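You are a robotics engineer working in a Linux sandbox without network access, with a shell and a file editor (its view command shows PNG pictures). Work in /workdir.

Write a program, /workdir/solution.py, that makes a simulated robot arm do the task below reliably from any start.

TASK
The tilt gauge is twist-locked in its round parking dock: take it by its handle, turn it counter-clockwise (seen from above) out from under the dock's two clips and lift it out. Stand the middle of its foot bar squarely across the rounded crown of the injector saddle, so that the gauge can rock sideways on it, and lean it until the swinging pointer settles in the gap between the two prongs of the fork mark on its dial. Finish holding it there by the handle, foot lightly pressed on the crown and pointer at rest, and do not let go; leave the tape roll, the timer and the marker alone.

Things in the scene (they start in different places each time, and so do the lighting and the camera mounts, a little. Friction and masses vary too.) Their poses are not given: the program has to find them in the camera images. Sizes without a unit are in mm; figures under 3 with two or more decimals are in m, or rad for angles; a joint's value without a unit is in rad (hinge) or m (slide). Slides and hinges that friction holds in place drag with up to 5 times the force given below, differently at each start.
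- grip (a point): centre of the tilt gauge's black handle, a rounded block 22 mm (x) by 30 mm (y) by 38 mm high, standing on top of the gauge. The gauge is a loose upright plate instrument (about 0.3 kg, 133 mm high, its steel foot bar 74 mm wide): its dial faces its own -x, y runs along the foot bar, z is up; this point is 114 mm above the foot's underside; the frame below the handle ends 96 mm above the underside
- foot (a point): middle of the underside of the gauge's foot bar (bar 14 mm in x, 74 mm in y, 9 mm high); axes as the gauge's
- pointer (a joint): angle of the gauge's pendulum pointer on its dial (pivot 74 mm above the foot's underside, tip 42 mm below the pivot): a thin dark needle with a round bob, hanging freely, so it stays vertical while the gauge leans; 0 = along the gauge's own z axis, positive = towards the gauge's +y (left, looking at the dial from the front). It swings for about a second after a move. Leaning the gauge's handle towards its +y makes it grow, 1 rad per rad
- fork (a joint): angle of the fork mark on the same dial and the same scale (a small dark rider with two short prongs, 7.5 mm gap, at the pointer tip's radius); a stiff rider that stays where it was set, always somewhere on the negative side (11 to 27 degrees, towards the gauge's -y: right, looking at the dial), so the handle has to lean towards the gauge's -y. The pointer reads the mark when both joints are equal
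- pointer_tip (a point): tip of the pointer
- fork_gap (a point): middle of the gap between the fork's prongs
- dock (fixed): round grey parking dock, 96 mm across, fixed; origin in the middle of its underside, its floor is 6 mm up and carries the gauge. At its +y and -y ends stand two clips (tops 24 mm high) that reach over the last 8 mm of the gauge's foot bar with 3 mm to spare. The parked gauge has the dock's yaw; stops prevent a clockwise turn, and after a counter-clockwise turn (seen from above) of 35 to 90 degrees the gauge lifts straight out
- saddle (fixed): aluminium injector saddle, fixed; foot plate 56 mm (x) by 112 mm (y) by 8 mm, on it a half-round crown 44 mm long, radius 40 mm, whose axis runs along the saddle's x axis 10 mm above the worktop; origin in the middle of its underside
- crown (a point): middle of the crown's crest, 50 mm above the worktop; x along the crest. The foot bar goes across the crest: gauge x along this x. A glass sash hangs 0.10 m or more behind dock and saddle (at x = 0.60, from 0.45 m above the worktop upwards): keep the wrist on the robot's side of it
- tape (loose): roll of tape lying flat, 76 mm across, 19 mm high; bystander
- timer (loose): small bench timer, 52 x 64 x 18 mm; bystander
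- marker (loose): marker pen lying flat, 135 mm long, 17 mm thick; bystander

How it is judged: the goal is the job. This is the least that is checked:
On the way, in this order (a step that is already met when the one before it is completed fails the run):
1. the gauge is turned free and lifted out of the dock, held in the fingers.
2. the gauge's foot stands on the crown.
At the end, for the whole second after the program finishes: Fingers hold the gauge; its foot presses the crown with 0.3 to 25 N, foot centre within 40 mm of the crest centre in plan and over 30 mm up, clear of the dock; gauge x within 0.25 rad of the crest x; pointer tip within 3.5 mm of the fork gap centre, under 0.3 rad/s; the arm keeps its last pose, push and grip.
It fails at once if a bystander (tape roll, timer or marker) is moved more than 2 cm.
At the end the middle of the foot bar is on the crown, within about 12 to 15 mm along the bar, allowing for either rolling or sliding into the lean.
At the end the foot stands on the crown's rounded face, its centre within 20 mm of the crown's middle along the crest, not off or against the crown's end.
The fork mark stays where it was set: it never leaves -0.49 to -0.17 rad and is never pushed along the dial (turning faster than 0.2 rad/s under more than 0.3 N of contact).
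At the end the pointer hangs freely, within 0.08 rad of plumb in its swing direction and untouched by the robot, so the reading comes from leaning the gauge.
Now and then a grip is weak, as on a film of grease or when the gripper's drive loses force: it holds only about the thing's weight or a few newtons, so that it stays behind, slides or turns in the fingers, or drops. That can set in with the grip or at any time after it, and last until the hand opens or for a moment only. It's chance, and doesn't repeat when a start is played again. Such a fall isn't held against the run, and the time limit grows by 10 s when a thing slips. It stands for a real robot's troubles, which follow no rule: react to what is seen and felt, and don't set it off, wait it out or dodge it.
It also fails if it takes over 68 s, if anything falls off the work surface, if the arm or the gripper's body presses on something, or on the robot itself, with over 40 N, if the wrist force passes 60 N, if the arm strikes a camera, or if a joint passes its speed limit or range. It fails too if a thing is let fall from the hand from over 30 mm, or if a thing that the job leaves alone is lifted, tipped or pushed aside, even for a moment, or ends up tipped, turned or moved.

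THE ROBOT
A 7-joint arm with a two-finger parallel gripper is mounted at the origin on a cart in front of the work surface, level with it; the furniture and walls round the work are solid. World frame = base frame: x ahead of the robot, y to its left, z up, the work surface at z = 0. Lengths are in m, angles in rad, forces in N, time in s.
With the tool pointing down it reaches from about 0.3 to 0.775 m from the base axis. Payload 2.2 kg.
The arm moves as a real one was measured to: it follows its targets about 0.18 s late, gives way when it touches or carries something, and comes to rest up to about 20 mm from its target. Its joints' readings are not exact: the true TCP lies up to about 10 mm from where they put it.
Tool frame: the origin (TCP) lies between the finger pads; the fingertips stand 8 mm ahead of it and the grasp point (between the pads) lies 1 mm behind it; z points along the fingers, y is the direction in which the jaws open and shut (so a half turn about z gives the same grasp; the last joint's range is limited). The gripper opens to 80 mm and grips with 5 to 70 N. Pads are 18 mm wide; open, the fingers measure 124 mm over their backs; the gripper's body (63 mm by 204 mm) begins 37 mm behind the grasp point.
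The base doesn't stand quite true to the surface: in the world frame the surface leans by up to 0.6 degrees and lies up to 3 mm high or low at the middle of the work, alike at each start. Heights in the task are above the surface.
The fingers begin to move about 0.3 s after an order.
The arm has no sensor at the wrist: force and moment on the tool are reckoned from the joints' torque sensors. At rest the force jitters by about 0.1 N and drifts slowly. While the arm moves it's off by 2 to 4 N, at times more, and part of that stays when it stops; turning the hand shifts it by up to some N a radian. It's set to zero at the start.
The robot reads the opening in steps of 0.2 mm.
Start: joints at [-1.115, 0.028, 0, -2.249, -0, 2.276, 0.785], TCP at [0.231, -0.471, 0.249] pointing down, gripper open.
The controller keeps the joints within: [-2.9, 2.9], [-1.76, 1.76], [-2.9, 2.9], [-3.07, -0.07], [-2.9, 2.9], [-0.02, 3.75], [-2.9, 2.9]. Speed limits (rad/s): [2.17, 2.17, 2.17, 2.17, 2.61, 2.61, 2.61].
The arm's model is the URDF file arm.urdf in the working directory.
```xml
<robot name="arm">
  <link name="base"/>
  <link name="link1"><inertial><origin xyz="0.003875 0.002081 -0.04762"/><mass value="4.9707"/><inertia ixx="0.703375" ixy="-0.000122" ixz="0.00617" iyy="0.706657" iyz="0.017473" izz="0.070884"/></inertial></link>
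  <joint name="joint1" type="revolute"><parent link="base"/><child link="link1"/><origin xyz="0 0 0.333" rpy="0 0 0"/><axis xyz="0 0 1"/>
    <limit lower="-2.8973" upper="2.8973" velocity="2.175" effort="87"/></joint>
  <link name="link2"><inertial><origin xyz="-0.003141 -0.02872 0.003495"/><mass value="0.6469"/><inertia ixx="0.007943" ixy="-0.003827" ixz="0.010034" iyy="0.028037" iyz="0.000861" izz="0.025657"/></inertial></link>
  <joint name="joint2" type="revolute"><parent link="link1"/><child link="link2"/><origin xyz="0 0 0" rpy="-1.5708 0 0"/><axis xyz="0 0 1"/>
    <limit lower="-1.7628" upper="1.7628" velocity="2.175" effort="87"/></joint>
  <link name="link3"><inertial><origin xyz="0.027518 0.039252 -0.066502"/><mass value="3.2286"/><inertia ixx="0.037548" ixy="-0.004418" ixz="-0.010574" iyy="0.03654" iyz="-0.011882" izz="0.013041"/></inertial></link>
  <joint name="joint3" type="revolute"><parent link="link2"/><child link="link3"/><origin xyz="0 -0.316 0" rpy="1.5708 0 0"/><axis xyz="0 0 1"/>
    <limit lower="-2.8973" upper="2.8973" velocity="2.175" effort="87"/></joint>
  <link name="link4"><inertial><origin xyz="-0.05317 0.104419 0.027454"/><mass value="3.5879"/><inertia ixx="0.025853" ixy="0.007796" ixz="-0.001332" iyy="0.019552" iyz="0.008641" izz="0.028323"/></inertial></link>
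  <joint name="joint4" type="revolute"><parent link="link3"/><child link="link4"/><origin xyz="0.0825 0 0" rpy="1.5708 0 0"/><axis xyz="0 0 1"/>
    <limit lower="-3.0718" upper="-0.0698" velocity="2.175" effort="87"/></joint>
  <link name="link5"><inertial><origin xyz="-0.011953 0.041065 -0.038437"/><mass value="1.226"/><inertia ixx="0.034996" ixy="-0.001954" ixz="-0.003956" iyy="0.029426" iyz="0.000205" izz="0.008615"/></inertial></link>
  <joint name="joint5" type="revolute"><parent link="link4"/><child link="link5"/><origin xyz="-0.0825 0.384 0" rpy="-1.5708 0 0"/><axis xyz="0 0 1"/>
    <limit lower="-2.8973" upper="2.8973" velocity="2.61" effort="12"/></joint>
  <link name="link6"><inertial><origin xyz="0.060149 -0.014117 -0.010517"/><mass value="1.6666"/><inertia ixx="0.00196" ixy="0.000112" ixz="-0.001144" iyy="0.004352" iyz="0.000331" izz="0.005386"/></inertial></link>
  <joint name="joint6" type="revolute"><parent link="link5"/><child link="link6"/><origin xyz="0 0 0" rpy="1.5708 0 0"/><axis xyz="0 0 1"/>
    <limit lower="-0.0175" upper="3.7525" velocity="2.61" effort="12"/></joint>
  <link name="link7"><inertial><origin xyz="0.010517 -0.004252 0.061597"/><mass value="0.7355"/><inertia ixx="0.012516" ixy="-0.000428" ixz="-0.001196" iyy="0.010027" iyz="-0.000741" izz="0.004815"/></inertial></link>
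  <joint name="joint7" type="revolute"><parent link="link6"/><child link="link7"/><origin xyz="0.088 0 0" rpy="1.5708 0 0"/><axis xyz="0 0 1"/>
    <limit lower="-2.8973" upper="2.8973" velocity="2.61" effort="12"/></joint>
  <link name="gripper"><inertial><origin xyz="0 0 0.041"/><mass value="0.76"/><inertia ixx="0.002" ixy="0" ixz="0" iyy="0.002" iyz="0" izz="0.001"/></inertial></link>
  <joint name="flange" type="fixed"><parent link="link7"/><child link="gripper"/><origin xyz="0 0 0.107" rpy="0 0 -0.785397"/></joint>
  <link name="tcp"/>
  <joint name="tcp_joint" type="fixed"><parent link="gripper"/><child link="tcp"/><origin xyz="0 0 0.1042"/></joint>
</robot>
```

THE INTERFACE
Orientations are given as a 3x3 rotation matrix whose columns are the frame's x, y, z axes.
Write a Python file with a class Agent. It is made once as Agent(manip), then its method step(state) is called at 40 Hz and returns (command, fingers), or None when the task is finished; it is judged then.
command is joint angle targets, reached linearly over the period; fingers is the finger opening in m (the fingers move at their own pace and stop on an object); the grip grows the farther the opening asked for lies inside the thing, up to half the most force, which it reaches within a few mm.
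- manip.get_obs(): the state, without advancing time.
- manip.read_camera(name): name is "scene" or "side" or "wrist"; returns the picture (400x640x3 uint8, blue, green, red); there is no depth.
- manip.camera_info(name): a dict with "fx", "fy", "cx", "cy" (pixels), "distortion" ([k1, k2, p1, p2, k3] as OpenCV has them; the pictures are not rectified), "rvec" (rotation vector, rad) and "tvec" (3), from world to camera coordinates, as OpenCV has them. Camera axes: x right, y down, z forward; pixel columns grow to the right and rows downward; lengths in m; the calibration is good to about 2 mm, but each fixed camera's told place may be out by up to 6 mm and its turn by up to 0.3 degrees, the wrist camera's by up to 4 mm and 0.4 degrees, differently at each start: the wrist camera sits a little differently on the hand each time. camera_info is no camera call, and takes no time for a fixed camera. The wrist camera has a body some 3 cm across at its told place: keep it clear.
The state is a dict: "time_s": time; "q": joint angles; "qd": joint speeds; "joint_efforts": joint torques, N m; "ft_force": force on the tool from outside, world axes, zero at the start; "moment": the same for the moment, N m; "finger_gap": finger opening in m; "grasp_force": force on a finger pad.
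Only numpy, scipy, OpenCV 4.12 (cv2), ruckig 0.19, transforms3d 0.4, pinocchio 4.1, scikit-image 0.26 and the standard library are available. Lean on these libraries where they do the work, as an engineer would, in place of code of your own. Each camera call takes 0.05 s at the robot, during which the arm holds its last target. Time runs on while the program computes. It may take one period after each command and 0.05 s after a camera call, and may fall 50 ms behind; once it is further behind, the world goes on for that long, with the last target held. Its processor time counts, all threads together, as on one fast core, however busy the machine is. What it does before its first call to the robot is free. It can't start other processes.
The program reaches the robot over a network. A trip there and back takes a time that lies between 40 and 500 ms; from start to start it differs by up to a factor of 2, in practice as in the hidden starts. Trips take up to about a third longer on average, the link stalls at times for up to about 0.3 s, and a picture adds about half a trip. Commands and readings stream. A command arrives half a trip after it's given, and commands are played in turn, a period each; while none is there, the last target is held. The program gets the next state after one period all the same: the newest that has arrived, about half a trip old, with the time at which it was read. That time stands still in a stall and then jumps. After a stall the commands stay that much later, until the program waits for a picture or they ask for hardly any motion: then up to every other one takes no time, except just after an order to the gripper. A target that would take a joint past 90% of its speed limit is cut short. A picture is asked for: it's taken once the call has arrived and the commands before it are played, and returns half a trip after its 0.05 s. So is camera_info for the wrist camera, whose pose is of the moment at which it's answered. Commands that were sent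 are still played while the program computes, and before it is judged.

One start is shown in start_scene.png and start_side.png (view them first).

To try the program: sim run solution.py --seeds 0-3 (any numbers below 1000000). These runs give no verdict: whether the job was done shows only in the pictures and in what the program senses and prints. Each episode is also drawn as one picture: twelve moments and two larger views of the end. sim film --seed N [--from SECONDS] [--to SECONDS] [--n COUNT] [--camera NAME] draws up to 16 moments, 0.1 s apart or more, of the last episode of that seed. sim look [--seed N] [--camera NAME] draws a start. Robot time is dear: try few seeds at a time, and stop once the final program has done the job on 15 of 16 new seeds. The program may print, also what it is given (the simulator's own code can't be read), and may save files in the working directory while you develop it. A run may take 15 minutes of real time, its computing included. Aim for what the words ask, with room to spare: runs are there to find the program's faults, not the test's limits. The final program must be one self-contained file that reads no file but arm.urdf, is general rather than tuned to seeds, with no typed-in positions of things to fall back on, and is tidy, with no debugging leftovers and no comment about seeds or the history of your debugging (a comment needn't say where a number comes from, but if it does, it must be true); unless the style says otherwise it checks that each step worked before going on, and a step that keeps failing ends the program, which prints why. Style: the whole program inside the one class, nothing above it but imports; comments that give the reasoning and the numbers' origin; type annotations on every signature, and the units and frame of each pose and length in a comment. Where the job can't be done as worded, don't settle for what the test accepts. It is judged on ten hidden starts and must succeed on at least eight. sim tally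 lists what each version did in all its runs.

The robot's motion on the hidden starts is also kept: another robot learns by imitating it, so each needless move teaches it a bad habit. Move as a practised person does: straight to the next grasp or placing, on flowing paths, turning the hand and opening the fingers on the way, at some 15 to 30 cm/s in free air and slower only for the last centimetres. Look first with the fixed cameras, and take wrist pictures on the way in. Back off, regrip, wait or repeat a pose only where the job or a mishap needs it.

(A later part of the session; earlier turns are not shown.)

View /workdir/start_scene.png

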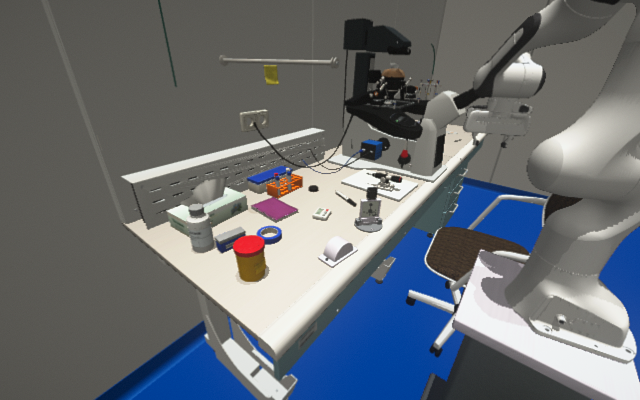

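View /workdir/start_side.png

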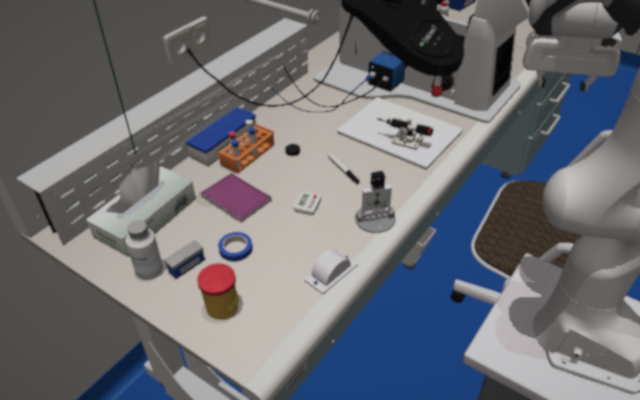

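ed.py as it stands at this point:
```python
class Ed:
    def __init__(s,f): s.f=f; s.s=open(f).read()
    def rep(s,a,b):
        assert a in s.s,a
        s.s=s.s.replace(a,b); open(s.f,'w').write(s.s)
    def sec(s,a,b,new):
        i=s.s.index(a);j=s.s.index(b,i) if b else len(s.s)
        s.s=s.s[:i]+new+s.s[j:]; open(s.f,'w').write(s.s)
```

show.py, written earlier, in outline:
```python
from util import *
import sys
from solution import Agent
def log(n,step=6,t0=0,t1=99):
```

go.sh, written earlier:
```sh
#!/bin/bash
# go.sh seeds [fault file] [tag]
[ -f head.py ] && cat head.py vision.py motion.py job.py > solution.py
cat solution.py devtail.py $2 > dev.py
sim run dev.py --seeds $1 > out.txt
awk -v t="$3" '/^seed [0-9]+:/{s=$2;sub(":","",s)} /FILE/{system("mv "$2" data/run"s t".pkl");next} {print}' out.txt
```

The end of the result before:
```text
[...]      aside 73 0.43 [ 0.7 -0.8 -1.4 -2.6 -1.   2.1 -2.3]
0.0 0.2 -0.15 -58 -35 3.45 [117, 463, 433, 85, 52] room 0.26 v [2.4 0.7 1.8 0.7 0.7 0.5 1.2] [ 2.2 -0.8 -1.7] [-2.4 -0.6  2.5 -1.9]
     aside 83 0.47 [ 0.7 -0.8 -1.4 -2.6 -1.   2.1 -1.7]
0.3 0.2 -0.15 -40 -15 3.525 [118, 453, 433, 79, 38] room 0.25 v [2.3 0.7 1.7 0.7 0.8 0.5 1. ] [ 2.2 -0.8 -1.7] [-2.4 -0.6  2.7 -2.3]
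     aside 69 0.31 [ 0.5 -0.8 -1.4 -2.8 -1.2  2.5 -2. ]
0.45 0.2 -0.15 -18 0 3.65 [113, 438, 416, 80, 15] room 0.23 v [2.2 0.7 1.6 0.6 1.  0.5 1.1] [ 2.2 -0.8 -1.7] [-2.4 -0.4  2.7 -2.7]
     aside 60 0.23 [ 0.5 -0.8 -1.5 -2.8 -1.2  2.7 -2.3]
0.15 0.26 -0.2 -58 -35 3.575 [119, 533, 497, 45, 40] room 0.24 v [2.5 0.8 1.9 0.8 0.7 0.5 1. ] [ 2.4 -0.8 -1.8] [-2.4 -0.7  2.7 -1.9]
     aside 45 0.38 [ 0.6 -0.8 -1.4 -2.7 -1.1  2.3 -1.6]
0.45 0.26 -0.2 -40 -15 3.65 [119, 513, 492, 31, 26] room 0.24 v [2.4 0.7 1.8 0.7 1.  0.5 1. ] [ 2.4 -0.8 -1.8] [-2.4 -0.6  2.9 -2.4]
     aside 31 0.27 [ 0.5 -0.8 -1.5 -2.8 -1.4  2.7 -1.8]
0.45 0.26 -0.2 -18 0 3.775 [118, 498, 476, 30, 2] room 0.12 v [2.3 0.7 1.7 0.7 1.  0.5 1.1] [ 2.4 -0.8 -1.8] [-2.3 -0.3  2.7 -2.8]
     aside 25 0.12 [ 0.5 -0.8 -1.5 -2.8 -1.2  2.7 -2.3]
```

```bash
cd /workdir; for r in "0.08,1" "0.06,0.85"; do echo $r; sed "s/sh\*\*3/np.sin(np.interp(sh,($r),(0,np.pi\/2)))**2/" t3.py > t3b.py; OMP_NUM_THREADS=1 python t3b.py | grep -v aside | cut -c1-130; done
```

```text
0.08,1
pitch 0
0.0 -0.2 0.26 -58 -35 2.775 [61, 82, 34, 34, 416] room 0.44 v [1.6 0.5 1.2 0.5 0.8 0.5 1.3] [ 1.4 -0.8 -1.7] [-2.5 -1.4  2.8 -0.5]
0.0 -0.2 0.26 -40 -15 2.9 [63, 53, 34, 35, 381] room 0.44 v [1.6 0.5 1.2 0.5 0.8 0.5 1.4] [ 1.4 -0.8 -1.7] [-2.4 -0.9  2.7 -1.2]
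0.0 -0.2 0.26 -18 0 3.05 [38, 34, 34, 36, 374] room 0.28 v [1.5 0.4 1.1 0.5 0.7 0.4 1.5] [ 1.4 -0.8 -1.7] [-2.3 -0.6  2.6 -1.7]
0.0 -0.06 0.13 -58 -35 2.95 [92, 208, 173, 174, 292] room 0.38 v [1.5 0.4 1.  0.6 0.8 0.5 1.2] [ 1.5 -0.8 -1.6] [-2.6 -1.1  2.8 -1
0.0 -0.06 0.13 -40 -15 3.05 [91, 184, 173, 175, 254] room 0.38 v [1.4 0.4 1.  0.5 0.7 0.4 1.2] [ 1.5 -0.8 -1.6] [-2.5 -0.7  2.7 -1
0.0 -0.06 0.13 -18 0 3.2 [90, 173, 173, 176, 246] room 0.38 v [1.3 0.4 0.9 0.5 0.7 0.4 1.2] [ 1.5 -0.8 -1.6] [-2.4 -0.5  2.5 -2. ]
0.0 0.13 -0.1 -58 -35 3.3 [115, 394, 363, 134, 89] room 0.3 v [1.6 0.4 0.9 0.6 0.7 0.4 1.2] [ 2.  -0.8 -1.7] [-2.5 -0.6  2.6 -1.8]
0.0 0.13 -0.1 -40 -15 3.375 [111, 373, 363, 126, 46] room 0.3 v [1.5 0.4 0.8 0.6 0.6 0.4 1.2] [ 2.  -0.8 -1.6] [-2.3 -0.5  2.4 -2.
0.0 0.13 -0.1 -18 0 3.5 [108, 363, 363, 130, 35] room 0.3 v [1.4 0.4 0.8 0.5 0.6 0.4 1.2] [ 1.9 -0.8 -1.6] [-2.2 -0.4  2.2 -2.5]
0.0 0.2 -0.15 -58 -35 3.45 [117, 463, 433, 85, 52] room 0.27 v [1.6 0.5 0.9 0.6 0.6 0.4 1.2] [ 2.2 -0.8 -1.7] [-2.4 -0.6  2.5 -1.9
0.3 0.2 -0.15 -40 -15 3.525 [118, 453, 433, 79, 38] room 0.27 v [1.6 0.4 0.9 0.6 0.8 0.3 1. ] [ 2.2 -0.8 -1.7] [-2.4 -0.6  2.7 -2.
0.45 0.2 -0.15 -18 0 3.65 [113, 438, 416, 80, 15] room 0.23 v [1.5 0.4 0.8 0.6 1.  0.4 1.1] [ 2.2 -0.8 -1.7] [-2.4 -0.4  2.7 -2.7]
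0.15 0.26 -0.2 -58 -35 3.575 [119, 533, 497, 45, 40] room 0.25 v [1.7 0.5 1.  0.7 0.6 0.4 1. ] [ 2.4 -0.8 -1.8] [-2.4 -0.7  2.7 -1
0.45 0.26 -0.2 -40 -15 3.65 [119, 513, 492, 31, 26] room 0.25 v [1.7 0.4 0.9 0.7 1.  0.4 1. ] [ 2.4 -0.8 -1.8] [-2.4 -0.6  2.9 -2.
0.45 0.26 -0.2 -18 0 3.775 [118, 498, 476, 30, 2] room 0.12 v [1.6 0.4 0.9 0.6 1.  0.4 1.1] [ 2.4 -0.8 -1.8] [-2.3 -0.3  2.7 -2.8]
0.06,0.85
pitch 0
0.0 -0.2 0.26 -58 -35 2.775 [61, 82, 34, 34, 416] room 0.45 v [1.9 0.6 1.5 0.5 0.9 0.5 1.5] [ 1.4 -0.8 -1.7] [-2.5 -1.4  2.8 -0.5]
0.0 -0.2 0.26 -40 -15 2.9 [63, 53, 34, 35, 381] room 0.45 v [1.7 0.6 1.4 0.5 0.9 0.5 1.5] [ 1.4 -0.8 -1.7] [-2.4 -0.9  2.7 -1.2]
0.0 -0.2 0.26 -18 0 3.05 [38, 34, 34, 36, 374] room 0.28 v [1.6 0.5 1.3 0.5 0.8 0.4 1.6] [ 1.4 -0.8 -1.7] [-2.3 -0.6  2.6 -1.7]
0.0 -0.06 0.13 -58 -35 2.95 [92, 208, 173, 174, 292] room 0.39 v [1.6 0.6 1.2 0.6 0.9 0.5 1.2] [ 1.5 -0.8 -1.6] [-2.6 -1.1  2.8 -1
0.0 -0.06 0.13 -40 -15 3.05 [91, 184, 173, 175, 254] room 0.39 v [1.5 0.5 1.2 0.5 0.8 0.4 1.2] [ 1.5 -0.8 -1.6] [-2.5 -0.7  2.7 -1
0.0 -0.06 0.13 -18 0 3.2 [90, 173, 173, 176, 246] room 0.39 v [1.4 0.5 1.1 0.5 0.8 0.4 1.3] [ 1.5 -0.8 -1.6] [-2.4 -0.5  2.5 -2. ]
0.0 0.13 -0.1 -58 -35 3.3 [115, 394, 363, 134, 89] room 0.31 v [1.4 0.5 0.9 0.6 0.8 0.4 1.2] [ 2.  -0.8 -1.7] [-2.5 -0.6  2.6 -1.8
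0.0 0.13 -0.1 -40 -15 3.375 [111, 373, 363, 126, 46] room 0.31 v [1.3 0.5 0.9 0.6 0.7 0.4 1.2] [ 2.  -0.8 -1.6] [-2.3 -0.5  2.4 -2
0.0 0.13 -0.1 -18 0 3.5 [108, 363, 363, 130, 35] room 0.31 v [1.3 0.4 0.8 0.5 0.7 0.4 1.2] [ 1.9 -0.8 -1.6] [-2.2 -0.4  2.2 -2.5]
0.0 0.2 -0.15 -58 -35 3.45 [117, 463, 433, 85, 52] room 0.29 v [1.5 0.5 0.8 0.6 0.7 0.4 1.2] [ 2.2 -0.8 -1.7] [-2.4 -0.6  2.5 -1.9
0.3 0.2 -0.15 -40 -15 3.525 [118, 453, 433, 79, 38] room 0.28 v [1.4 0.4 0.7 0.6 0.8 0.3 0.9] [ 2.2 -0.8 -1.7] [-2.4 -0.6  2.7 -2.
0.45 0.2 -0.15 -18 0 3.65 [113, 438, 416, 80, 15] room 0.23 v [1.3 0.4 0.8 0.6 1.  0.4 1.1] [ 2.2 -0.8 -1.7] [-2.4 -0.4  2.7 -2.7]
0.15 0.26 -0.2 -58 -35 3.575 [119, 533, 497, 45, 40] room 0.27 v [1.6 0.5 0.8 0.7 0.7 0.4 1. ] [ 2.4 -0.8 -1.8] [-2.4 -0.7  2.7 -1
0.45 0.26 -0.2 -40 -15 3.65 [119, 513, 492, 31, 26] room 0.26 v [1.5 0.4 0.7 0.7 1.  0.4 0.9] [ 2.4 -0.8 -1.8] [-2.4 -0.6  2.9 -2.
0.45 0.26 -0.2 -18 0 3.775 [118, 498, 476, 30, 2] room 0.12 v [1.4 0.4 0.7 0.6 1.  0.4 1.1] [ 2.4 -0.8 -1.8] [-2.3 -0.3  2.7 -2.8]
```

```bash
cd /workdir; python - <<'E'
from ed import Ed
m=Ed('motion.py')
m.sec("            # The first move swings","            yield self.command(goal)",'''            # The first move swings the elbow out. That begins a little late, because while the
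            # upper arm is still upright the least tilt would spin joints 1 and 3.
            swung = np.sin(np.interp(share, (0.08, 0.95), (0, np.pi / 2))) ** 2
            self.elbow = start + (self.ELBOW - start) * swung
''')
E
./go.sh 16,8,10
cat > fault2.py <<'E'
# harness only: deepest lean whatever the fork says, to try the clearance; then one forced put-down
_lr=Agent.look_at_resting
def lr(s,g,su):
    r=yield from _lr(s,g,su)
    if su: s.mark=.47
    return r
Agent.look_at_resting=lr
_sr=Agent.settled_reading
def sr(s):
    r=yield from _sr(s)
    if s.mark==.47:
        s.check_footing(r[0],.47); raise s.Mishap('forced')
    return r
Agent.settled_reading=sr
E
./go.sh 10 fault2.py g; python -c "
from show import *
for n in (16,8,10,'10g'):
  o=pickle.load(open(f'data/run{n}.pkl','rb'));L=o['log'];F=np.array([l[0]['ft_force'] for l in L]);t=np.array([l[0]['time_s'] for l in L]);P=np.array([fk(l[0]['q'])[:3,3] for l in L])*1e3
  k=[i for i,l in enumerate(L) if l[4][2]>2.9][0];g=[i for i,l in enumerate(L) if l[5]][0]
  dF=np.linalg.norm(F[3:]-F[:-3],axis=1);print(n,'grip',t[g],'lift',t[k],'peak',t[dF.argmax()+3],dF.max().round(1),[(P[k+np.argmax(P[k:,2]-P[k,2]>h)]-P[k]).round().tolist() for h in(8,18,30,45)])
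log('10g',8,4.5,19);pics([16,8,10,'10g'],3,3)"
```

View /workdir/m.png

```text
seed 16: ran (16.77 s, 0.68 s of it while the program computed)
  peaks (forces smoothed over 0.04 s; joint_speed as a share of its limit): {'wrist_N': 3.93, 'joint_speed': 0.68}
  printed:
    DBG survey 0.444304496049881 0.4610176235437393
    DBG standing 0.51 [ 0.0021 -0.0077  0.0025 -0.0013 -0.0005 -0.0658] -0.279
    DBG slant 0.0 [0.486 0.16 ] -0.08
    DBG held 1 0.5 [ 0.0018  0.0013 -0.0007  0.0009 -0.0042  0.0045] [ 0.002 -0.279] [-0.001 -0.002 -0.095]
    DBG saddle 0.61 [ 0.0043  0.0058 -0.0004 -0.      0.0011 -0.0013]
    DBG touch [-0.0002 -0.0007  0.0032 -0.0064 -0.0037  0.0034] -0.0
    DBG held 1 0.48 [ 0.0002 -0.0001 -0.0001  0.0008  0.0012 -0.0001] [-0.274 -0.278] [ 0.275  0.001 -0.083]
    DBG held 1 0.48 [-0.     -0.      0.      0.0003 -0.0006 -0.0002] [-0.274 -0.278] [ 0.275  0.001 -0.083]
    DBG lean 0.004 6.5 [ 0.0017 -0.0006  0.     -0.0038  0.0001  0.0012]
    DBG saddle 0.6 [-0.0024  0.0005 -0.0031 -0.0002  0.0003  0.001 ]
    DBG footing [ 0.0042  0.0001  0.0032 -0.0035 -0.0004  0.0004] [ 0.0042 -0.0053  0.0534]
    Done: pointer -0.274 rad, fork -0.278 rad, foot 6.5 N, grip 35 N
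seed 8: ran (19.64 s, 0.61 s of it while the program computed)
  peaks (forces smoothed over 0.04 s; joint_speed as a share of its limit): {'wrist_N': 4.95, 'joint_speed': 0.7}
  printed:
    DBG survey 0.4699327349662781 0.3463377356529236
    DBG standing 0.53 [-0.0006  0.0067  0.0028  0.0046 -0.0011  0.0079] -0.416
    DBG slant 0.0 [ 0.493 -0.145] -0.35
    DBG held 1 0.51 [-0.0001  0.0012 -0.001  -0.0014 -0.0096  0.0068] [ 0.009 -0.413] [ 0.001 -0.013 -0.367]
    DBG saddle 0.55 [ 0.0008 -0.0054 -0.0039 -0.     -0.0006 -0.0218]
    DBG touch [ 0.0008 -0.0001  0.0032 -0.0042 -0.0024  0.0013] -0.006
    DBG held 1 0.5 [ 0.0003 -0.0003 -0.0005  0.0026  0.0026 -0.0031] [-0.412 -0.411] [ 0.413 -0.    -0.371]
    DBG held 1 0.5 [ 0.      0.     -0.      0.0001  0.0002  0.0005] [-0.415 -0.41 ] [ 0.413 -0.    -0.371]
    DBG lean -0.005 8.6 [ 0.0004 -0.0011 -0.0001 -0.0028  0.0016  0.0044]
    DBG saddle 0.59 [-0.0017  0.0003 -0.0045 -0.0001 -0.001  -0.0034]
    DBG footing [ 0.0025  0.0013  0.0043 -0.0034  0.0045  0.0065] [ 0.0025 -0.0076  0.0551]
    Done: pointer -0.415 rad, fork -0.410 rad, foot 8.6 N, grip 35 N
seed 10: ran (17.88 s, 0.69 s of it while the program computed)
  peaks (forces smoothed over 0.04 s; joint_speed as a share of its limit): {'wrist_N': 4.05, 'joint_speed': 0.7}
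  printed:
    DBG survey 0.4126204252243042 0.3627005070447922
    DBG standing 0.52 [ 0.0035 -0.01    0.0004 -0.0009  0.0019  0.0975] -0.259
    DBG slant 0.45 [ 0.483 -0.185] -0.08
    DBG held 1 0.52 [ 0.0003 -0.0005 -0.0029  0.0043 -0.0016 -0.0079] [ 0.01  -0.264] [-0.011  0.001 -0.079]
    DBG saddle 0.33 [ 0.004  -0.0027 -0.0011 -0.0001  0.0004  0.0032]
    DBG touch [-0.0008 -0.0001  0.0025 -0.0074  0.0031  0.002 ] -0.0
    DBG held 1 0.51 [ 0.0004 -0.0002 -0.0002  0.0026  0.0048  0.0018] [-0.267 -0.262] [ 0.258  0.005 -0.082]
    DBG held 1 0.51 [ 0.     -0.      0.      0.      0.0001  0.0002] [-0.266 -0.262] [ 0.258  0.005 -0.082]
    DBG lean -0.004 5.1 [ 0.0006 -0.0009 -0.001  -0.0002  0.0046 -0.0006]
    DBG saddle 0.32 [-0.0018 -0.0004 -0.0038 -0.0006  0.0005 -0.0091]
    DBG footing [0.0025 0.0005 0.0028 0.     0.0061 0.0072] [ 0.0025 -0.0045  0.0531]
    Done: pointer -0.266 rad, fork -0.262 rad, foot 5.1 N, grip 35 N
seed 8 drawn, picture: /workdir/pics/film_35_8.png
seed 10 drawn, picture: /workdir/pics/film_35_10.png
seed 16 drawn, picture: /workdir/pics/film_35_16.png
3 run
seed 10: ran (44.61 s, 1.37 s of it while the program computed)
  peaks (forces smoothed over 0.04 s; joint_speed as a share of its limit): {'wrist_N': 6.39, 'joint_speed': 0.7}
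  printed:
    DBG survey 0.4126204252243042 0.3627005070447922
    DBG standing 0.52 [ 0.0032 -0.01    0.0002 -0.0006  0.0026  0.1004] -0.262
    DBG slant 0.45 [ 0.483 -0.185] -0.08
    DBG held 1 0.53 [ 0.     -0.0003 -0.0029  0.0023 -0.0031 -0.0089] [ 0.011 -0.265] [-0.01  -0.001 -0.077]
    DBG saddle 0.32 [ 0.0048 -0.003  -0.0011  0.      0.0004  0.0008]
    DBG touch [-0.0007  0.0001  0.0026 -0.0068  0.0029  0.0022] -0.0
    DBG held 1 0.52 [ 0.0001 -0.0005 -0.      0.0065  0.0015  0.0026] [-0.477 -0.26 ] [ 0.468  0.002 -0.084]
    DBG held 1 0.52 [ 0.      0.     -0.     -0.      0.0001  0.0001] [-0.477 -0.261] [ 0.468  0.002 -0.084]
    DBG saddle 0.3 [-0.0025 -0.0002 -0.0054 -0.0012  0.0003 -0.0075]
    DBG saddle 0.3 [-0.0025 -0.0002 -0.0054 -0.0012  0.0003 -0.0075]
    DBG footing [ 0.0023  0.0013  0.0034 -0.0007  0.004   0.0057] [ 0.0023 -0.0084  0.0544]
    At 17.0 s forced
    DBG held 1 0.51 [-0.      0.0003  0.0001 -0.0044 -0.0008 -0.0009] [-0.022 -0.264] [ 0.003 -0.     0.027]
    DBG touch [ 0.0008 -0.0002  0.0028 -0.0003 -0.0048  0.0011] -0.0064
    DBG standing 0.53 [ 0.0052 -0.0003 -0.0025  0.0004  0.0019 -0.0002] -0.265
    At 28.8 s the grip has gone weak
    DBG touch [-0.001  -0.0053  0.0037 -0.0086 -0.0062  0.0003] -0.0001
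    DBG standing 0.5 [ 0.003  -0.0048 -0.001   0.0025 -0.003  -0.0007] -0.269
    DBG held 1 0.54 [-0.0008 -0.0014 -0.0062  0.0064 -0.0083  0.0043] [-0.016 -0.263] [-0.007 -0.005 -0.092]
    DBG saddle 0.41 [-0.0004  0.0005 -0.003   0.0001  0.001   0.0046]
    DBG touch [ 0.0014 -0.0007  0.0028 -0.0008 -0.0041 -0.0001] -0.0038
    DBG held 1 0.48 [ 0.0018 -0.0005 -0.0005  0.0058  0.0137  0.0006] [-0.281 -0.265] [ 0.265  0.013 -0.079]
    DBG held 1 0.52 [ 0.0003  0.0001 -0.001  -0.0009  0.0102  0.001 ] [-0.276 -0.263] [ 0.266  0.023 -0.077]
    DBG lean -0.013 5.0 [-0.0002 -0.0001 -0.0006 -0.0016  0.0222  0.0025]
    DBG saddle 0.37 [-0.0016 -0.0007 -0.0036 -0.0005  0.0005 -0.0113]
    DBG footing [ 0.0014  0.0015  0.0028 -0.003   0.0244  0.0076] [ 0.0014 -0.0037  0.0533]
    Done: pointer -0.276 rad, fork -0.263 rad, foot 5.0 N, grip 35 N
seed 10 drawn, picture: /workdir/pics/film_36_10.png
1 run
16 grip 6.65 lift 8.05 peak 12.6583 3.8 [[-0.0, 3.0, 8.0], [0.0, 3.0, 19.0], [0.0, 2.0, 32.0], [0.0, 4.0, 48.0]]
8 grip 7.7417 lift 9.15 peak 15.4583 6.6 [[-2.0, 2.0, 8.0], [-1.0, 3.0, 20.0], [-1.0, 2.0, 31.0], [-0.0, -0.0, 47.0]]
10 grip 7.3917 lift 9.4 peak 13.95 5.2 [[-3.0, 3.0, 9.0], [-3.0, 4.0, 18.0], [-3.0, 3.0, 31.0], [-2.0, 2.0, 47.0]]
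10g grip 7.3667 lift 9.3583 peak 23.3917 5.8 [[-3.0, 3.0, 8.0], [-3.0, 4.0, 20.0], [-3.0, 3.0, 31.0], [-2.0, 1.0, 49.0]]
4.79 [484 144 182] err [ 0  6  1  8 -5 11] trim [ 4 -5  2  2  1  1] F [ 1.6 -0.4 -0.2] g 59.9 0.0 p 0.0 0
4.98 [484 144 182] err [ -1   5   0  -6 -15  15] trim [ 4 -4  2  5  0  4] F [ 1.6 -0.5 -0.4] g 59.9 0.0 p 0.0 0
5.19 [485 143 182] err [ -2   5  -3 -63 -53  26] trim [ 4 -2  2  7 -2  7] F [ 1.4 -0.6 -0.7] g 59.9 0.0 p 0.0 0
5.39 [486 143 180] err [  -4    3   -8 -135 -102   32] trim [ 3 -1  2  7 -3  7] F [ 1.9 -0.4 -0.4] g 59.9 0.0 p 0.0 0
5.54 [486 143 176] err [  -2    0  -14 -188 -149   45] trim [ 2  1  3  6 -4  6] F [ 1.5 -0.3  0.3] g 59.9 0.0 p 0.0 0
5.78 [482 145 168] err [   6   -9  -26 -129 -107   29] trim [ 2  1  3  6 -4  4] F [ 0.2 -0.4  0.5] g 59.9 0.0 p 0.0 0
5.99 [483 142 163] err [ 10 -13 -39 -54 -43   7] trim [ 3  1  2  6 -4  1] F [ 2.3 -0.1  0.9] g 59.9 0.0 p 0.0 0
6.19 [487 137 146] err [  9 -10 -27  -4   4  -6] trim [ 2  1  2  5 -3 -1] F [ 1.9 -0.1  0.4] g 59.9 0.0 p 0.0 0
6.38 [491 128 127] err [ 5 -1 -9  2  3 -4] trim [ 3  1  2  5 -1 -3] F [1.5 0.4 0.2] g 59.9 0.0 p 0.0 0
6.59 [494 124 118] err [ 2  3  0 -2 -4  0] trim [ 4  2  2  5 -1 -4] F [ 1.9 -0.2  1. ] g 59.9 0.0 p 0.0 0
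6.78 [495 126 118] err [ 1  2  0 -4 -3  1] trim [ 4  3  2  4 -3 -3] F [ 1.6 -0.2  1.2] g 59.9 0.0 p 0.0 0
6.99 [496 127 119] err [ 0  0  0 -5 -1  0] trim [ 4  3  2  2 -3 -3] F [ 1.7 -0.2  0.8] g 59.9 0.0 p 0.0 0
7.19 [496 128 119] err [-1 -1  0 -5  0 -1] trim [ 4  3  2  1 -4 -3] F [ 1.9 -0.4  0.5] g 49.9 0.0 p 0.0 0
7.38 [496 129 118] err [-1 -2  0 -5  0 -1] trim [ 4  2  2 -1 -4 -4] F [ 1.9 -0.3  1.1] g 31.0 0.0 p 0.0 1
7.59 [496 129 118] err [ 0 -2  0 -4  0  7] trim [ 4  2  2 -2 -4 -4] F [1.9 0.1 1.1] g 29.8 35.0 p 0.0 1
7.78 [496 129 118] err [ 0 -2  0  0  1 60] trim [ 4  2  2 -3 -4 -4] F [2.  0.2 1.9] g 29.8 35.0 p 0.0 1
7.99 [496 130 119] err [ -1  -2   0   2   3 164] trim [ 4  2  2 -2 -3 -4] F [ 1.3 -0.7  0.8] g 29.8 35.0 p 0.0 1
8.19 [498 130 118] err [ -2  -3   0   4   7 249] trim [ 4  2  2 -1 -1 -4] F [ 1.2 -0.6  3.5] g 29.8 35.0 p 0.0 1
8.39 [500 129 119] err [ -4  -2   0   3   7 283] trim [ 4  2  2  0  1 -5] F [ 1.7 -1.1  3.7] g 29.8 35.0 p 0.0 1
8.58 [501 127 118] err [ -5   0   0  -2   6 295] trim [ 4  2  2  1  3 -4] F [ 2.  -0.3  3.5] g 29.8 35.0 p 0.0 1
8.79 [500 129 119] err [ -4  -1   0  -5   1 285] trim [ 4  2  2 -1  4 -4] F [1.2 0.  0. ] g 29.8 35.0 p 0.0 1
8.98 [499 129 119] err [ -3  -2   0  -6  -2 252] trim [ 4  2  2 -2  4 -4] F [ 1.9 -0.2  1. ] g 29.8 35.0 p 0.0 1
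9.19 [499 128 119] err [ -3  -1   0  -4  -4 157] trim [ 4  2  2 -4  3 -4] F [ 2.1 -0.6  0. ] g 29.8 35.0 p 0.0 1
9.38 [498 128 119] err [-3  0  0 -1 -4 68] trim [ 3  2  2 -5  2 -5] F [ 2.6 -0.4 -1.4] g 29.8 35.0 p 3000.0 0
9.59 [498 128 119] err [-3 -1  1  3 -3 22] trim [ 3  2  2 -5  1 -3] F [ 2.4 -0.  -1.4] g 29.8 35.0 p 3000.0 0
9.78 [498 128 119] err [-3 -1 10  5 -1 15] trim [ 2  2  2 -4  0  2] F [ 1.7 -0.  -1.4] g 29.8 35.0 p 3000.0 0
9.99 [497 129 119] err [-2 -1 24  6 -2  8] trim [ 1  2  2 -2 -1  6] F [ 1.3  0.1 -3.7] g 29.8 35.0 p 3000.0 0
10.19 [496 130 126] err [ 0 -3 38  0 -6  1] trim [ 1  1  2 -1 -2  7] F [ 1.1  0.4 -3.8] g 29.8 35.0 p 3000.0 0
10.39 [496 131 140] err [ -2 -35  48 -10  -7 -11] trim [ 1  0  2 -3 -4  7] F [ 1.2  1.6 -2.7] g 29.8 35.0 p 3000.0 0
10.58 [496 131 160] err [ -4 -83  36  -9  -9 -20] trim [ 1 -2  2 -6 -7  5] F [ 1.6  1.7 -3.8] g 29.8 35.0 p 3000.0 0
10.79 [497 105 187] err [  -8 -108   12   -5   -1  -26] trim [ 0 -2  2 -9 -9  4] F [2.4 1.9 0.6] g 29.8 35.0 p 3000.0 0
10.99 [496  47 196] err [ -8 -99   3   1   6 -22] trim [ -1  -2   2 -10  -8   3] F [ 1.5  0.7 -0.9] g 29.8 35.0 p 3000.0 0
11.18 [490  -6 197] err [ -5 -97   2   4   6 -19] trim [ -2  -2   2 -10  -7   3] F [ 1.9  0.2 -3.2] g 29.8 35.0 p 3000.0 0
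11.39 [485 -55 198] err [ -2 -95  -2   5   4 -18] trim [-1 -2  3 -9 -5  3] F [ 1.7  0.8 -2.5] g 29.8 35.0 p 3000.0 0
11.59 [ 480 -101  197] err [  2 -80  -4   2  -1 -16] trim [ 0 -2  3 -8 -5  3] F [ 2.   0.5 -2.6] g 29.8 35.0 p 3000.0 0
11.79 [ 477 -149  195] err [  4 -42  -7   1  -3  -8] trim [ 1 -2  4 -8 -6  3] F [ 1.6  0.4 -2.9] g 29.8 35.0 p 3000.0 0
11.99 [ 476 -182  191] err [ 5 -8 -4  2 -2  0] trim [ 3 -2  4 -8 -7  3] F [ 2.3  0.2 -3.1] g 29.8 35.0 p 3000.0 0
12.19 [ 476 -193  188] err [ 5  3  0  3 -3  6] trim [ 4 -2  4 -6 -8  4] F [ 1.7  0.4 -2.2] g 29.8 35.0 p 3000.0 0
12.77 [ 480 -191  187] err [ 1  1 -1  5 -2 -1] trim [ 5 -2  4 -5 -8  4] F [ 2.   0.2 -1.9] g 29.8 35.0 p 3000.0 0
12.96 [ 480 -192  187] err [ 3  0 -5  6 -1 -3] trim [ 5 -1  4 -4 -9  4] F [ 2.1  0.3 -1.6] g 29.8 35.0 p 3000.0 0
13.16 [ 481 -191  185] err [  6  -2 -12   7  -1  -7] trim [ 5 -1  4 -3 -9  3] F [ 2.   0.6 -1.5] g 29.8 35.0 p 3000.0 0
13.37 [ 482 -191  181] err [  5  -2 -17   7  -2  -9] trim [  6  -1   5  -2 -10   2] F [ 1.7  0.6 -1.8] g 29.8 35.0 p 3000.0 0
13.56 [ 484 -193  174] err [  3  -1 -15   8  -3  -6] trim [  6  -1   5  -1 -12   0] F [ 2.   1.  -1.2] g 29.8 35.0 p 3000.0 0
13.76 [ 486 -194  166] err [ 1  0 -7  9 -4 -3] trim [  7  -1   5   2 -13  -1] F [ 1.6  0.6 -1.5] g 29.8 35.0 p 3000.0 0
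13.97 [ 487 -194  161] err [ 0  0  0  6 -1 -2] trim [  7  -1   5   4 -14  -2] F [ 2.4  0.2 -0.6] g 29.8 35.0 p 480.0 1
14.17 [ 488 -194  161] err [-1 -2  0 22  0  0] trim [  7  -1   5   6 -14  -2] F [1.8 0.4 0.1] g 29.8 35.0 p 3248.6 1
14.36 [ 488 -194  161] err [-1 -7  0 64 -4  3] trim [  7  -1   5   6 -13  -2] F [1.9 0.5 0.2] g 29.8 35.0 p 3877.8 1
14.57 [ 488 -196  161] err [ -2 -12  -1 111 -12   7] trim [  7  -1   5   7 -13   0] F [1.1 0.4 3.5] g 29.8 35.0 p 4001.8 1
14.77 [ 488 -201  160] err [ -3 -16  -2 147 -18   7] trim [  7  -1   5   7 -14   2] F [0.7 1.2 2.9] g 29.8 35.0 p 4069.6 1
14.96 [ 488 -208  159] err [ -3 -18  -3 166 -21   4] trim [  7  -1   5   7 -16   4] F [1.1 0.8 2.2] g 29.8 35.0 p 4160.4 1
15.17 [ 487 -218  158] err [ -3 -16  -3 157 -19   1] trim [  7  -1   5   7 -18   5] F [ 1.8 -0.2  1.9] g 29.8 35.0 p 4276.2 1
15.37 [ 486 -227  155] err [ -2 -13  -3 132 -15  -1] trim [  7  -1   5   7 -20   5] F [ 1.1 -1.   2.7] g 29.8 35.0 p 4394.0 1
15.57 [ 485 -235  153] err [ -1  -9  -2  90 -10  -3] trim [  7  -1   5   7 -21   5] F [ 1.9 -1.6  0.4] g 29.8 35.0 p 4484.2 1
15.76 [ 484 -240  151] err [ 0 -4  0 40 -4 -5] trim [  7  -1   5   7 -21   3] F [ 2.3 -1.3  0.6] g 29.8 35.0 p 4515.5 1
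15.97 [ 483 -244  149] err [ 0  0  1  5  2 -5] trim [  7  -1   5   8 -21   2] F [ 1.3 -2.5  0.6] g 29.8 35.0 p 4515.5 1
16.17 [ 483 -245  149] err [ 0  1  2 -2  3 -4] trim [  7  -1   5   8 -20   0] F [ 0.7 -2.5  1.6] g 29.8 35.0 p 4515.5 1
16.36 [ 483 -245  149] err [ 0  1  2 -3  3 -3] trim [  7  -1   5   7 -19  -1] F [ 0.7 -2.6  1.4] g 29.8 35.0 p 4515.5 1
17.32 [ 483 -244  149] err [ 0  1  2 -2  3 -3] trim [  7  -1   5   6 -18  -2] F [ 0.8 -2.6  1.8] g 29.8 35.0 p 3000.0 0
17.52 [ 484 -245  150] err [ 0  1  6 -2  3 -3] trim [  7  -1   6   5 -17  -3] F [ 1.3 -0.  -2.7] g 29.8 35.0 p 3000.0 0
17.73 [ 486 -242  153] err [-3 -2 15 -4  6 -3] trim [  6  -1   6   4 -16  -4] F [ 1.3  0.1 -2.8] g 29.8 35.0 p 3000.0 0
17.92 [ 488 -240  161] err [ -5   0  22 -12  10  -3] trim [  5  -2   6   3 -13  -5] F [ 1.8 -0.1 -3.1] g 29.8 35.0 p 3000.0 0
18.12 [ 488 -241  176] err [ -4  22  14 -41  16   5] trim [ 3 -3  6 -1 -9 -6] F [ 0.7  0.3 -3. ] g 29.8 35.0 p 3000.0 0
18.32 [ 489 -234  190] err [ -3  54   5 -69  21  20] trim [ 2 -3  5 -3 -4 -5] F [ 1.7 -0.2 -1.6] g 29.8 35.0 p 3000.0 0
18.52 [ 489 -205  195] err [ -1  74   2 -89  15  25] trim [ 0 -3  4 -2  0 -4] F [ 1.8 -1.4 -2.5] g 29.8 35.0 p 3000.0 0
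18.72 [ 487 -160  198] err [  2  77   0 -94   8  26] trim [ 0 -3  4 -2  2 -4] F [ 0.9 -0.6 -2.1] g 29.8 35.0 p 3000.0 0
18.93 [ 485 -106  198] err [  5  72   0 -94  -1  23] trim [ 0 -3  3 -2  2 -4] F [ 0.   1.1 -2.5] g 29.8 35.0 p 3000.0 0
```

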